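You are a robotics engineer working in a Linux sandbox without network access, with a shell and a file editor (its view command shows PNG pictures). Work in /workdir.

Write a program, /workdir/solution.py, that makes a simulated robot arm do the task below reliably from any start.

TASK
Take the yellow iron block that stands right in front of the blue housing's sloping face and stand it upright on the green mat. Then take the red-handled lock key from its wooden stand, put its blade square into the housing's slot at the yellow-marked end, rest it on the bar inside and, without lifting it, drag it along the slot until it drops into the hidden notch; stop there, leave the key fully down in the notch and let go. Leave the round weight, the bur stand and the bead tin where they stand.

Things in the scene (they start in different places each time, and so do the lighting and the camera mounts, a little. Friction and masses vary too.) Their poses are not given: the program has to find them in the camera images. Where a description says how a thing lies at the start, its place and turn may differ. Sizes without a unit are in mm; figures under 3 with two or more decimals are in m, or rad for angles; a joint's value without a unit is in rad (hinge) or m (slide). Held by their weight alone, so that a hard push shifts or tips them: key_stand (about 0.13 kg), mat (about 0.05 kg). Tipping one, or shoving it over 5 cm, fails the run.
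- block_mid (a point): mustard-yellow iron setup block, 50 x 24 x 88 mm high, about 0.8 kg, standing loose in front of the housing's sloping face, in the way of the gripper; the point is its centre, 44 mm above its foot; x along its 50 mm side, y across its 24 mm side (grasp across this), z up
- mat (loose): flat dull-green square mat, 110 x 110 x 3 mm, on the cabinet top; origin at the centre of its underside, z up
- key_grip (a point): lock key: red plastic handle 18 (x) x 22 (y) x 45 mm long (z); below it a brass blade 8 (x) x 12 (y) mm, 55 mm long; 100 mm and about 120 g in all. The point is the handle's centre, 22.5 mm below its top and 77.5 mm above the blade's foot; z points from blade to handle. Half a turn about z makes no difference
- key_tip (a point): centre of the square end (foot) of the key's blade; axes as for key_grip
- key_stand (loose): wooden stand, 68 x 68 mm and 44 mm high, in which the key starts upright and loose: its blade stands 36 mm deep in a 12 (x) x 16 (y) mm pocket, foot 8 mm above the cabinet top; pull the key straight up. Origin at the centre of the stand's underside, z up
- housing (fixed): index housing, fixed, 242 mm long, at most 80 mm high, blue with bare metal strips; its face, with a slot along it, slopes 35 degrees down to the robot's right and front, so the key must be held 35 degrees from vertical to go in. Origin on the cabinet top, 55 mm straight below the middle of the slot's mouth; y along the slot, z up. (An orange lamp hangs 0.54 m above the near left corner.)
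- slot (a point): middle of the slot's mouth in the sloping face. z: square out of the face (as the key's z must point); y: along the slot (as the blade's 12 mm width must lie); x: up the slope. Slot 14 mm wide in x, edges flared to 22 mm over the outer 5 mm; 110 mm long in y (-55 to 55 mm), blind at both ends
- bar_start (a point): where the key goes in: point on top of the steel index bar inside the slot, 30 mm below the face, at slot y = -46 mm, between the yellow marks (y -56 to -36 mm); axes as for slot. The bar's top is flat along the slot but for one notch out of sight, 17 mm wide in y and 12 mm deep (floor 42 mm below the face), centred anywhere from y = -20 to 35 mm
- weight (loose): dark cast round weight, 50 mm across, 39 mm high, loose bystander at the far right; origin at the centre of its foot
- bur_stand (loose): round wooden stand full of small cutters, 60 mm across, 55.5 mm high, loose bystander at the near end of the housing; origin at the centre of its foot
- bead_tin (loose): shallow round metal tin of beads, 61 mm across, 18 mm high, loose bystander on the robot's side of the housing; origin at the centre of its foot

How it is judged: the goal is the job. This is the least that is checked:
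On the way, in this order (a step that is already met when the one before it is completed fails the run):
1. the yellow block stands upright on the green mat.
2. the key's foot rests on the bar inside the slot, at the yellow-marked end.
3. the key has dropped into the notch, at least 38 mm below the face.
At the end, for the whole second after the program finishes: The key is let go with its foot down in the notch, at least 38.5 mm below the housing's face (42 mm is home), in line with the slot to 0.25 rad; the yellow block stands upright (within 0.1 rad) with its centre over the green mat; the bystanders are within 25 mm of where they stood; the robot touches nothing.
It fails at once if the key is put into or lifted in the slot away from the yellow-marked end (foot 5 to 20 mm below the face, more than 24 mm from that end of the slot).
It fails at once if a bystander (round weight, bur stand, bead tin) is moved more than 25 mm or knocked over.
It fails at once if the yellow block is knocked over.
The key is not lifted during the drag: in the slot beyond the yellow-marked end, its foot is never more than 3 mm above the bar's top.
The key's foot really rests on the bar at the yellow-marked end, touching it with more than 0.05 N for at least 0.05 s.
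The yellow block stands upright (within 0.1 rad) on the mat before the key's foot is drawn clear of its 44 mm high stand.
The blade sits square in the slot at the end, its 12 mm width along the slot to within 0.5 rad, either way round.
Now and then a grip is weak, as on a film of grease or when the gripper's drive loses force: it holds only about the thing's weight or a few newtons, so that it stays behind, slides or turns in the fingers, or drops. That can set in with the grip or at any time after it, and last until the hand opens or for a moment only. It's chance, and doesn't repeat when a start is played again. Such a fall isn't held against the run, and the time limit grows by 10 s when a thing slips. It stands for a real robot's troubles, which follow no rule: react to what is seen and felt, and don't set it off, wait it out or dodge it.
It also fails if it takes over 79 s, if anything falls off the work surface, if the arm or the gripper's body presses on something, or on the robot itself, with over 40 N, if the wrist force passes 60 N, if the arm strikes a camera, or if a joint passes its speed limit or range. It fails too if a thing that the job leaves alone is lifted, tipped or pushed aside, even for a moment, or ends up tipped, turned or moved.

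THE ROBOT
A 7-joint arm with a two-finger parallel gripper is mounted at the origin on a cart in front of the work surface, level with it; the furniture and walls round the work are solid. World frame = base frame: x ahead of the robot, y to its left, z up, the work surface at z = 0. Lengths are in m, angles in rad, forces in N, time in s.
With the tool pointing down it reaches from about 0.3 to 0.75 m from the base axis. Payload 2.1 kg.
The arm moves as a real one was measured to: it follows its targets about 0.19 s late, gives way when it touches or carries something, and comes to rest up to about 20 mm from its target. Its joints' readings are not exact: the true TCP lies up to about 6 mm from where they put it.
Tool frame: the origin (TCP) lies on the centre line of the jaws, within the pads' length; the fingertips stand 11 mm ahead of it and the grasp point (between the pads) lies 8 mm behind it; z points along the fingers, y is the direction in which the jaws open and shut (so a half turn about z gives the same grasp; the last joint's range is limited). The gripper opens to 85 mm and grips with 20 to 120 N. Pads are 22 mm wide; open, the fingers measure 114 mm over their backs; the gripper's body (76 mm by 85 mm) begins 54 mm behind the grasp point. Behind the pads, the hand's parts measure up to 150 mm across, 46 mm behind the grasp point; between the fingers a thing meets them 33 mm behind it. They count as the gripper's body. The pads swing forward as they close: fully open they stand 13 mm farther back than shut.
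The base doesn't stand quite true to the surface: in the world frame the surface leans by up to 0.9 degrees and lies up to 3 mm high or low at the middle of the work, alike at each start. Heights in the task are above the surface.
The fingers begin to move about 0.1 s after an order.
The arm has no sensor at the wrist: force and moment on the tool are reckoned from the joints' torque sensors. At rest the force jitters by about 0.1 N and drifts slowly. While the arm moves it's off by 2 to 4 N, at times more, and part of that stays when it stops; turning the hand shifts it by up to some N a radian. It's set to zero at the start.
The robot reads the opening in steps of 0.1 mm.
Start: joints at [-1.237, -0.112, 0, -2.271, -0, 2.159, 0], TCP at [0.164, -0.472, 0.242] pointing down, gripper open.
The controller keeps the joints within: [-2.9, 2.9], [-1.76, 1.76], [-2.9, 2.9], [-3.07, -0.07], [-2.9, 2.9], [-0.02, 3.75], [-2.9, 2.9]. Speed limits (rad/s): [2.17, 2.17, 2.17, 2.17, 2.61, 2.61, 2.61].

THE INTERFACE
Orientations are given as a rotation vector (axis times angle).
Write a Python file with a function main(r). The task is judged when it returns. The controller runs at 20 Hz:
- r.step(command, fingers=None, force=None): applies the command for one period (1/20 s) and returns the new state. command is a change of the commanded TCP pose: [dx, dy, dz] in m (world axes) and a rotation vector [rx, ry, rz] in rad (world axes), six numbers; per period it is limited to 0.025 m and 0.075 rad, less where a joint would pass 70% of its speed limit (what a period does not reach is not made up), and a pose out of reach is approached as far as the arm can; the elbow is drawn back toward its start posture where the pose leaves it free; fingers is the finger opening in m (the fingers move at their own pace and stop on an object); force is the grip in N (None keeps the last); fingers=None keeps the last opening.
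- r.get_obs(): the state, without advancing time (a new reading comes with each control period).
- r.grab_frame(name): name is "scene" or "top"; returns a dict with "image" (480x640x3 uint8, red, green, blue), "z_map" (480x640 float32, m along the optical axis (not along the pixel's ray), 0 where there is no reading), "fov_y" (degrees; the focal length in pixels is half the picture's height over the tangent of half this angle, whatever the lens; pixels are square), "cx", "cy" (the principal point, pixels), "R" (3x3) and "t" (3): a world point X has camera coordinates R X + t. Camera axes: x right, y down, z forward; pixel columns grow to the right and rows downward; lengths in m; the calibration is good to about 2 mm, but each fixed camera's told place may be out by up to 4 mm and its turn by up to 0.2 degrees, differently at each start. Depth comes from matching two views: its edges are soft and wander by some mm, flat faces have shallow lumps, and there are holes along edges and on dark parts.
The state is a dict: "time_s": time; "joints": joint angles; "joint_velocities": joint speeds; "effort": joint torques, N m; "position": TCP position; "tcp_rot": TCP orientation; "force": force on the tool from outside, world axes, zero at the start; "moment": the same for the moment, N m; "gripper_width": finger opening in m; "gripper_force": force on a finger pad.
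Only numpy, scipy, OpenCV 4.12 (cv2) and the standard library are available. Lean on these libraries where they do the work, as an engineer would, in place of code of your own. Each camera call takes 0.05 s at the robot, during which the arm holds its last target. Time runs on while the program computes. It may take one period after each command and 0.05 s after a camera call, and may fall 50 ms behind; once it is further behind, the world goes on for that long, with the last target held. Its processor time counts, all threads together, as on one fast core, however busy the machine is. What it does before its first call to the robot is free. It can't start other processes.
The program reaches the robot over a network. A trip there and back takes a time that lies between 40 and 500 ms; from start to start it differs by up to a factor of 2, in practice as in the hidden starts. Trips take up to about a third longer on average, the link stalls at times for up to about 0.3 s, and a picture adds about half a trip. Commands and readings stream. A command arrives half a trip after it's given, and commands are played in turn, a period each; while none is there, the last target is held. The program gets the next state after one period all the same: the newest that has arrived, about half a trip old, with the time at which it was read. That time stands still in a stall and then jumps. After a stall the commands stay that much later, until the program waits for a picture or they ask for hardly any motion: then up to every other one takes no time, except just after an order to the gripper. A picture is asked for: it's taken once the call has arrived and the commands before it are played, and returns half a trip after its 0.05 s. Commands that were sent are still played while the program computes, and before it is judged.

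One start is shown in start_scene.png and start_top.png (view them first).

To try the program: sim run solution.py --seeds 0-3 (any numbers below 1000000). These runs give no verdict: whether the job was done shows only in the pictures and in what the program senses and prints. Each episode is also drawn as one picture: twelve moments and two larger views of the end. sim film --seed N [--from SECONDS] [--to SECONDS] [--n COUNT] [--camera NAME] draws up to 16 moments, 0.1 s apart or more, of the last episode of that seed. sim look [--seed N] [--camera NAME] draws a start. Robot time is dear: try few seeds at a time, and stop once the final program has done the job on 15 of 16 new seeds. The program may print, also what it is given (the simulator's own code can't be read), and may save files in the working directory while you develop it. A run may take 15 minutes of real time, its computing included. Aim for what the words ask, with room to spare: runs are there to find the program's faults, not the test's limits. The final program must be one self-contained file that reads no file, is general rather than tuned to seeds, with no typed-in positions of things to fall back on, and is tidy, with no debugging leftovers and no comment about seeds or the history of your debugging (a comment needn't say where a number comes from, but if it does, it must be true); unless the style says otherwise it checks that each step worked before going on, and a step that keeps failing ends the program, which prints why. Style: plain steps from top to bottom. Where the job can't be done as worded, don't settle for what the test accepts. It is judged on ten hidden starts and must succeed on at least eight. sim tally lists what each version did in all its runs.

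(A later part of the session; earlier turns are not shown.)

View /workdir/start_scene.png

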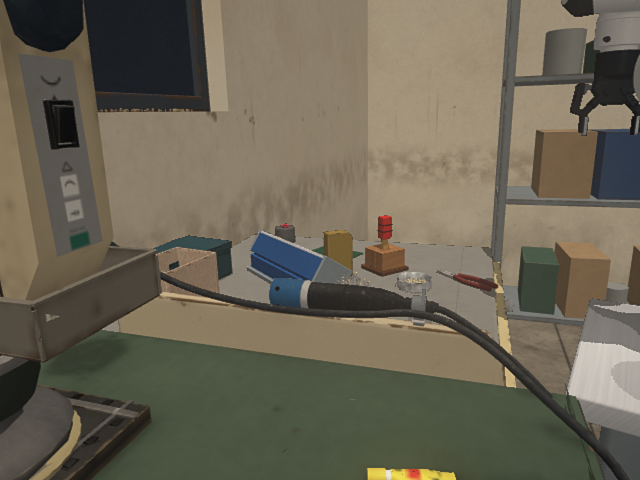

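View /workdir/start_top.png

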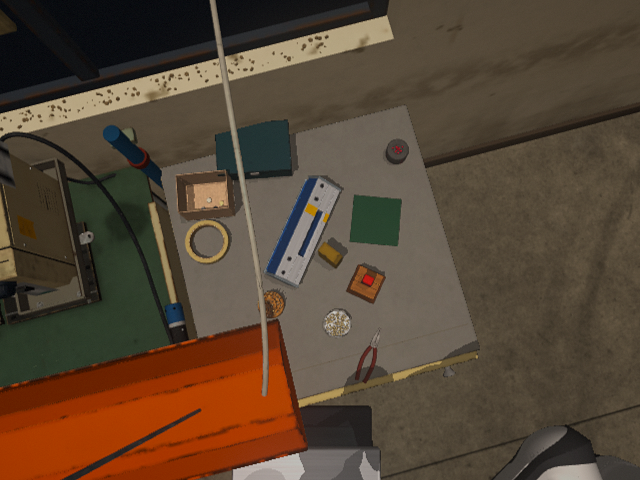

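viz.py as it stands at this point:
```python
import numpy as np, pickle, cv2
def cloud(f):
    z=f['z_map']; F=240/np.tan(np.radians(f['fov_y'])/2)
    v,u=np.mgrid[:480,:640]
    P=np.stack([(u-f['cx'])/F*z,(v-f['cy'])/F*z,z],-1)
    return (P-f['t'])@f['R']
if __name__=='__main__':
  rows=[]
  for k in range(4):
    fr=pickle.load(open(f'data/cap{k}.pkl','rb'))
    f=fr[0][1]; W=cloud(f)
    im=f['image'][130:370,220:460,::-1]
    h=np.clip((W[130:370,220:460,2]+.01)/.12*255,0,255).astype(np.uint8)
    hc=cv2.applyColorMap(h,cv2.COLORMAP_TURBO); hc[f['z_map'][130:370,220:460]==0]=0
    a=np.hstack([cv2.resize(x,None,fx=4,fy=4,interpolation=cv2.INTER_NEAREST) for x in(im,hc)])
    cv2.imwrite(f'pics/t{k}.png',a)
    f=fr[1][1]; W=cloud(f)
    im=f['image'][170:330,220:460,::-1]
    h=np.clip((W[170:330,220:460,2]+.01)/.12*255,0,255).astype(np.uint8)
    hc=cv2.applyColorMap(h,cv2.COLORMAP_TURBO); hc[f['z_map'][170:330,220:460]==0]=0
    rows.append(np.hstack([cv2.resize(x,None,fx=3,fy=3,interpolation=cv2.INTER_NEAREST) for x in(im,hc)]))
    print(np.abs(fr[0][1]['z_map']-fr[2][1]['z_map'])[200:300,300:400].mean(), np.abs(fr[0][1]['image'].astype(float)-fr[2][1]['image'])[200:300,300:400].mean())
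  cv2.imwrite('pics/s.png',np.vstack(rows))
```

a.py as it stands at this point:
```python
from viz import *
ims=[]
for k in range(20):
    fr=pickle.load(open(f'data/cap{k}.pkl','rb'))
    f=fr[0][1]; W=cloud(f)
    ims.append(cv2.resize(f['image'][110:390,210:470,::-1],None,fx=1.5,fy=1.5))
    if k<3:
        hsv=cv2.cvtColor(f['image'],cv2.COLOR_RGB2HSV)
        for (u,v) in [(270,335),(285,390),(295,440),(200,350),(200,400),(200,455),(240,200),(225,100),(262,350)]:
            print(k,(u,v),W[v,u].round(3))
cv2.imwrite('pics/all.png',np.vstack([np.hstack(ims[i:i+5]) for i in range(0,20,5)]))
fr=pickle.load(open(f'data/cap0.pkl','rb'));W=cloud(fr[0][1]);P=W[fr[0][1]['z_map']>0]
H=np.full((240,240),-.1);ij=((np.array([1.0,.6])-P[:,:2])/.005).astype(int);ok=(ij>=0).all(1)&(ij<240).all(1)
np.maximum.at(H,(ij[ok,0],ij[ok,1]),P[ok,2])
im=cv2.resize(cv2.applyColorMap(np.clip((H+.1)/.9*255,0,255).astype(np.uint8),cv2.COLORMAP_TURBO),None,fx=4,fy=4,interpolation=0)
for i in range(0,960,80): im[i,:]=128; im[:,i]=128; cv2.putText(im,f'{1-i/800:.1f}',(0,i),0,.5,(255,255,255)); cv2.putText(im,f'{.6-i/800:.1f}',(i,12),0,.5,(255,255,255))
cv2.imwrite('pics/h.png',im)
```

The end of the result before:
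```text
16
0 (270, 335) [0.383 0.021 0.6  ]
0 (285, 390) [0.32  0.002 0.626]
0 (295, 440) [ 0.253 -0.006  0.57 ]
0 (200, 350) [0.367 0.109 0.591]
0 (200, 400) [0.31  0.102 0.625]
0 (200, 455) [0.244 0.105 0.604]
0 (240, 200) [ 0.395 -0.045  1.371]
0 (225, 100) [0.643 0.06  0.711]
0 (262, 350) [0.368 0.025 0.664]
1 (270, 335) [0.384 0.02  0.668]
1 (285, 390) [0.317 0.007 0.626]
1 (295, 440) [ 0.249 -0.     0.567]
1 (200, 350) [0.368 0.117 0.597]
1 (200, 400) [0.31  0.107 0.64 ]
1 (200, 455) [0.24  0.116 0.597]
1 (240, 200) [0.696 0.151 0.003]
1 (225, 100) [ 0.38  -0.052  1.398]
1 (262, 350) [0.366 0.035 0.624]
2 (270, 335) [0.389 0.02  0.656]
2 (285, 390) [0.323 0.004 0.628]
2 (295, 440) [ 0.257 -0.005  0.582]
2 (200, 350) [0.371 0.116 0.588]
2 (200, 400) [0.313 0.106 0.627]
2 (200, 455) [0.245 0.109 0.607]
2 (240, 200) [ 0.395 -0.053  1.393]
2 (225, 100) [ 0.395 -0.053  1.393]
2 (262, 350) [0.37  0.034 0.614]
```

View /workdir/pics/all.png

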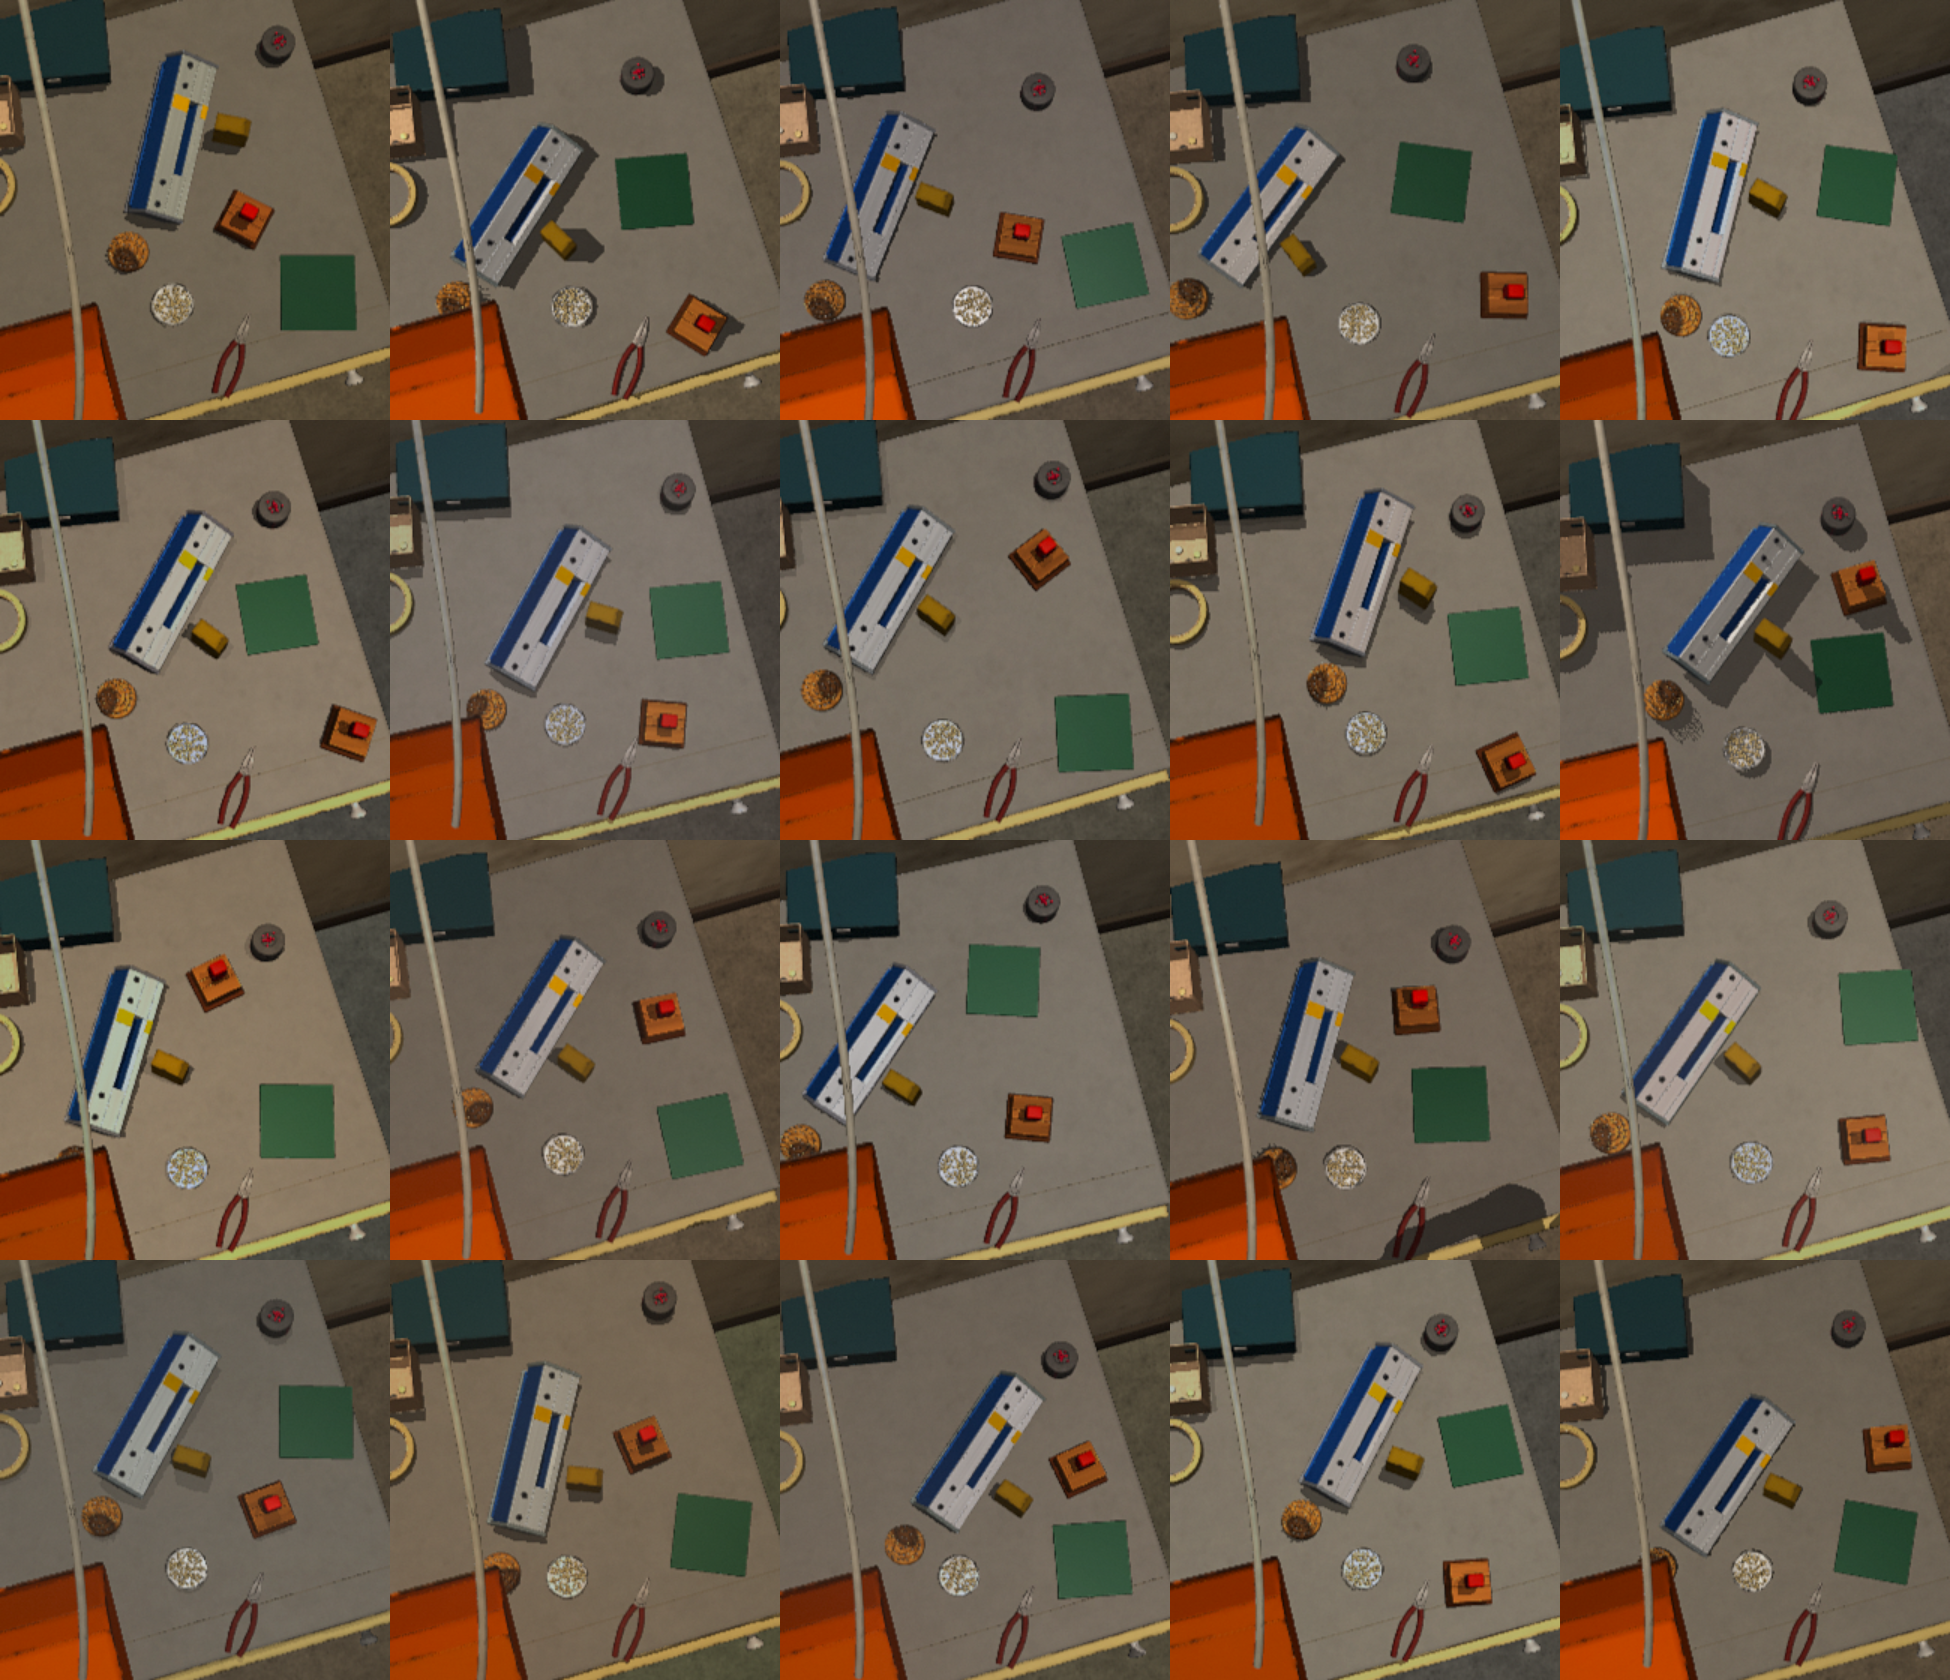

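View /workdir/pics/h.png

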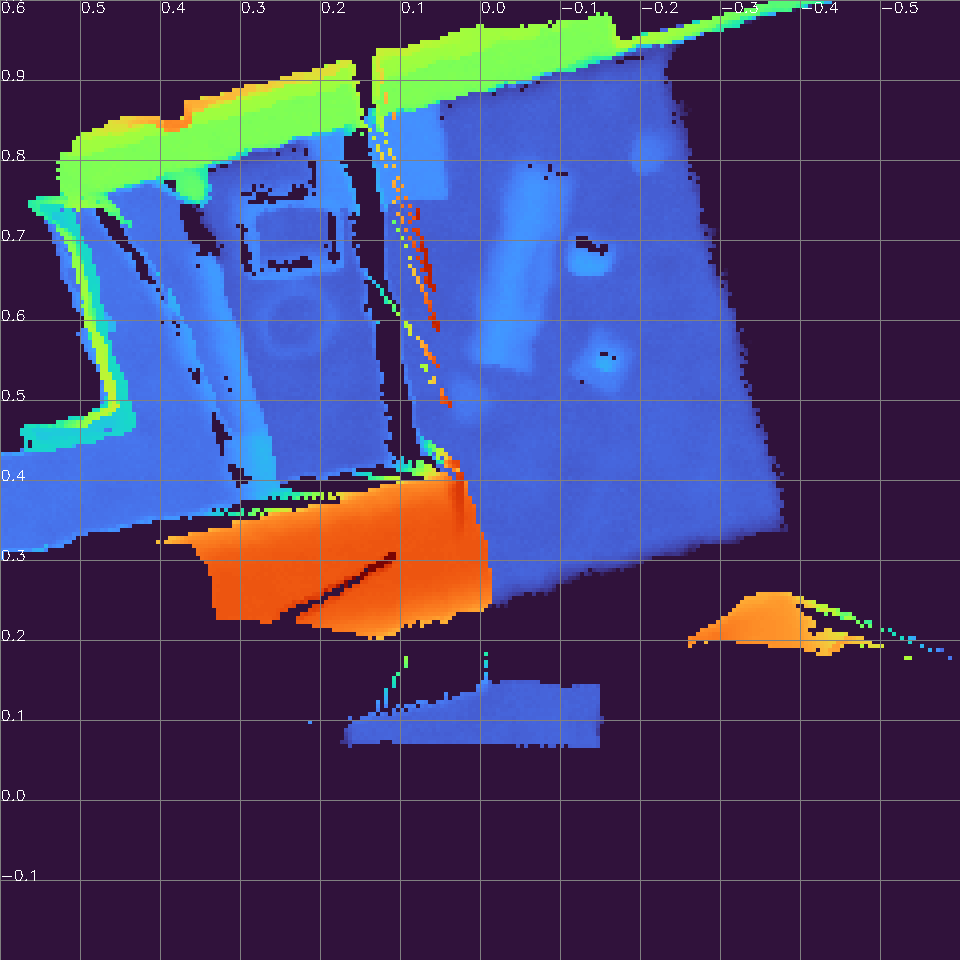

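```bash
cd /workdir; cat > a.py <<'E'
from viz import *
ims=[];ks=[];bs=[]
for k in range(20):
    fr=pickle.load(open(f'data/cap{k}.pkl','rb'))
    f=fr[0][1]; W=cloud(f)
    im=np.mean([x[1]['image'] for x in fr if x[0]=='top'],0).astype(np.uint8)
    hsv=cv2.cvtColor(im,cv2.COLOR_RGB2HSV).astype(int)
    roi=(W[...,0]>.33)&(W[...,0]<.85)&(W[...,1]>-.3)&(W[...,1]<.12)&(abs(W[...,2])<.02)
    P=W[roi];A=np.c_[P[:,:2]-[.58,-.1],np.ones(len(P))];ok=np.ones(len(P),bool)
    for i in range(5):
        c=np.linalg.lstsq(A[ok],P[ok,2],rcond=None)[0];e=P[:,2]-A@c;ok=abs(e)<2*e[ok].std()+.001
    print(k,(c*1000).round(1),e[ok].std().round(4))
    box=np.zeros((480,640),bool);box[130:390,270:470]=1
    def blobs(m):
        n,l,s,c=cv2.connectedComponentsWithStats((m&box).astype(np.uint8));o=np.argsort(-s[1:,4])+1
        return [(c[i],s[i,4],np.median(hsv[l==i],0)) for i in o if s[i,4]>8]
    y=blobs((hsv[...,0]>=17)&(hsv[...,0]<=33)&(hsv[...,1]>170)&(hsv[...,2]>30))
    rd=blobs(((hsv[...,0]<=4)|(hsv[...,0]>=174))&(hsv[...,1]>200)&(hsv[...,2]>90))
    print('  ',[(c.round().tolist(),int(a),h.tolist()) for c,a,h in y[:4]]);print('  ',[(c.round().tolist(),int(a),h.tolist()) for c,a,h in rd[:3]])
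    cr=lambda c,s:cv2.resize(im[int(c[1])-s:int(c[1])+s,int(c[0])-s:int(c[0])+s,::-1],(384,384),interpolation=0)
    bs.append(cr(y[0][0],24));ks.append(cr(rd[0][0],24))
for n,ims in(('b',bs),('k',ks)): cv2.imwrite(f'pics/{n}.png',np.vstack([np.hstack(ims[i:i+5]) for i in range(0,20,5)]))
E
python a.py
```

View /workdir/pics/b.png

View /workdir/pics/k.png

```text
0 [-8.1 -4.5 -2.9] 0.0035
   [([364.0, 196.0], 418, [20.0, 236.0, 99.0]), ([330.0, 178.0], 96, [21.0, 255.0, 206.0]), ([346.0, 184.0], 33, [21.0, 255.0, 205.0])]
   [([376.0, 250.0], 83, [1.0, 255.0, 198.0]), ([395.0, 136.0], 14, [176.0, 241.0, 127.0])]
1 [-11.1   1.3   1.4] 0.0036
   [([322.0, 269.0], 319, [20.0, 234.0, 127.0]), ([306.0, 225.0], 94, [19.0, 255.0, 146.0]), ([319.0, 236.0], 33, [19.0, 255.0, 144.0])]
   [([420.0, 325.0], 89, [1.0, 255.0, 176.0]), ([359.0, 368.0], 16, [2.0, 204.0, 109.5]), ([374.0, 157.0], 12, [176.0, 239.5, 155.5])]
2 [-10.4  -7.1  -2.1] 0.0036
   [([312.0, 242.0], 349, [20.0, 227.0, 109.0]), ([283.0, 218.0], 95, [20.0, 255.0, 163.0]), ([299.0, 226.0], 36, [20.0, 255.0, 160.0])]
   [([371.0, 263.0], 81, [1.0, 242.0, 182.0]), ([382.0, 168.0], 18, [176.0, 227.5, 127.0])]
3 [-7.4 -5.9 -1.6] 0.0035
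   [([295.0, 279.0], 310, [20.0, 228.0, 117.0]), ([287.0, 226.0], 104, [20.0, 255.0, 184.0]), ([301.0, 238.0], 34, [20.0, 255.0, 183.5])]
   [([440.0, 304.0], 87, [1.0, 255.0, 179.0]), ([372.0, 149.0], 18, [176.0, 228.5, 127.5])]
4 [-8.6 -0.1 -5.5] 0.0037
   [([348.0, 241.0], 379, [21.0, 237.0, 126.0]), ([316.0, 217.0], 88, [22.0, 255.0, 182.0]), ([332.0, 223.0], 31, [22.0, 255.0, 182.0]), ([299.0, 321.0], 18, [18.0, 186.0, 176.0])]
   [([432.0, 341.0], 88, [1.0, 241.0, 184.0]), ([376.0, 164.0], 20, [176.0, 231.0, 141.5]), ([356.0, 384.0], 17, [2.0, 204.0, 102.0])]
5 [-9.5 -7.8  2.2] 0.0036
   [([350.0, 254.0], 275, [20.0, 243.0, 144.0]), ([335.0, 203.0], 89, [26.0, 255.0, 176.0]), ([348.0, 212.0], 30, [26.0, 255.0, 175.5]), ([295.0, 298.0], 28, [17.0, 191.0, 167.0])]
   [([450.0, 316.0], 82, [2.0, 239.5, 180.0]), ([358.0, 371.0], 23, [2.0, 206.0, 103.0]), ([371.0, 367.0], 21, [2.0, 204.0, 101.0])]
6 [-7.9 -5.4  0. ] 0.0036
   [([352.0, 239.0], 235, [20.0, 201.0, 136.0]), ([326.0, 213.0], 92, [21.0, 255.0, 174.0]), ([340.0, 223.0], 30, [21.0, 255.0, 174.0])]
   [([396.0, 310.0], 82, [1.0, 215.0, 177.0]), ([401.0, 155.0], 9, [176.0, 218.0, 147.0])]
7 [ -2.9  -2.9 -12.1] 0.0036
   [([314.0, 238.0], 299, [21.0, 235.0, 129.0]), ([293.0, 201.0], 96, [21.0, 255.0, 182.0]), ([308.0, 211.0], 37, [21.0, 255.0, 179.0])]
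   [([388.0, 193.0], 82, [1.0, 248.0, 192.0]), ([392.0, 147.0], 16, [175.5, 236.5, 147.0])]
8 [-5.8 -9.2  4.3] 0.0037
   [([374.0, 222.0], 392, [20.0, 236.0, 97.0]), ([346.0, 189.0], 88, [21.0, 255.0, 174.0]), ([361.0, 196.0], 33, [20.0, 255.0, 171.0])]
   [([441.0, 337.0], 83, [1.0, 247.0, 184.0]), ([409.0, 169.0], 13, [176.0, 232.0, 140.0])]
9 [-11.1  -4.6  -4.3] 0.0035
   [([351.0, 255.0], 390, [20.0, 229.0, 110.0]), ([338.0, 211.0], 100, [20.0, 255.0, 143.0]), ([351.0, 223.0], 32, [20.0, 255.0, 141.0])]
   [([414.0, 212.0], 75, [1.0, 255.0, 171.0]), ([396.0, 172.0], 16, [175.5, 243.5, 137.5]), ([356.0, 386.0], 10, [2.0, 204.5, 97.0])]
10 [-12.1   1.8   0.1] 0.0036
   [([323.0, 261.0], 357, [20.0, 244.0, 138.0]), ([293.0, 228.0], 91, [26.0, 255.0, 179.0]), ([309.0, 234.0], 31, [26.0, 255.0, 179.0])]
   [([355.0, 195.0], 76, [2.0, 254.0, 184.0]), ([370.0, 367.0], 63, [2.0, 208.0, 103.0]), ([357.0, 373.0], 25, [3.0, 209.0, 105.0])]
11 [-8.7  1.6  4.4] 0.0036
   [([334.0, 257.0], 260, [19.0, 208.0, 122.5]), ([321.0, 206.0], 92, [21.0, 255.0, 204.0]), ([335.0, 217.0], 33, [21.0, 255.0, 204.0])]
   [([394.0, 221.0], 79, [1.0, 241.0, 176.0]), ([389.0, 167.0], 18, [176.0, 231.5, 141.0])]
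12 [-5.1 -3.1  2.3] 0.0036
   [([291.0, 274.0], 293, [21.0, 233.0, 127.0]), ([281.0, 226.0], 93, [21.0, 255.0, 193.0]), ([294.0, 236.0], 33, [21.0, 255.0, 192.0])]
   [([379.0, 291.0], 81, [1.0, 234.0, 193.0]), ([385.0, 149.0], 15, [176.0, 236.0, 140.0])]
13 [-9.1 -2.9 -0.9] 0.0036
   [([336.0, 258.0], 382, [20.0, 232.0, 112.0]), ([306.0, 223.0], 94, [20.5, 255.0, 188.0]), ([322.0, 229.0], 33, [20.0, 255.0, 187.0])]
   [([376.0, 214.0], 86, [0.0, 255.0, 197.5]), ([399.0, 177.0], 20, [176.0, 238.5, 155.0])]
14 [-10.8  -5.   -1. ] 0.0035
   [([331.0, 256.0], 258, [20.0, 205.0, 146.0]), ([309.0, 223.0], 100, [27.0, 255.0, 176.0]), ([323.0, 234.0], 32, [27.0, 255.0, 177.0])]
   [([419.0, 306.0], 55, [2.0, 211.0, 180.0]), ([390.0, 160.0], 11, [177.0, 216.0, 149.0])]
15 [-4.3 -8.5  4.2] 0.0034
   [([337.0, 242.0], 261, [20.0, 203.0, 117.0]), ([325.0, 191.0], 94, [21.5, 255.0, 151.0]), ([339.0, 201.0], 31, [21.0, 255.0, 150.0])]
   [([391.0, 272.0], 90, [1.0, 224.5, 191.0]), ([394.0, 146.0], 13, [177.0, 217.0, 138.0])]
16 [-8.  -6.4  6.7] 0.0035
   [([339.0, 254.0], 264, [19.0, 217.0, 130.0]), ([311.0, 212.0], 94, [20.0, 255.0, 171.0]), ([327.0, 218.0], 34, [20.0, 255.0, 169.0])]
   [([381.0, 225.0], 82, [2.0, 231.0, 190.0]), ([390.0, 134.0], 15, [178.0, 216.0, 139.0])]
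17 [-4.3 -1.1 -2.4] 0.0036
   [([365.0, 268.0], 326, [20.0, 222.0, 117.0]), ([354.0, 217.0], 89, [21.0, 255.0, 167.0]), ([367.0, 228.0], 29, [21.0, 255.0, 166.0])]
   [([414.0, 242.0], 78, [1.0, 249.0, 176.5]), ([397.0, 173.0], 18, [176.0, 238.0, 135.5])]
18 [-8.4 -3.1  2.3] 0.0038
   [([366.0, 245.0], 349, [21.0, 236.0, 128.0]), ([348.0, 198.0], 91, [23.0, 255.0, 187.0]), ([362.0, 208.0], 30, [23.0, 255.0, 185.5])]
   [([414.0, 323.0], 82, [1.0, 247.0, 190.0]), ([391.0, 156.0], 18, [176.0, 236.5, 136.0]), ([360.0, 368.0], 10, [2.0, 203.0, 99.5])]
19 [-10.4  -0.6  -3.3] 0.0036
   [([357.0, 263.0], 352, [20.0, 233.0, 107.0]), ([333.0, 233.0], 98, [21.0, 255.0, 186.0]), ([346.0, 244.0], 36, [21.0, 255.0, 185.0])]
   [([434.0, 227.0], 75, [1.0, 255.0, 166.0]), ([402.0, 153.0], 17, [176.0, 235.0, 133.0])]
```

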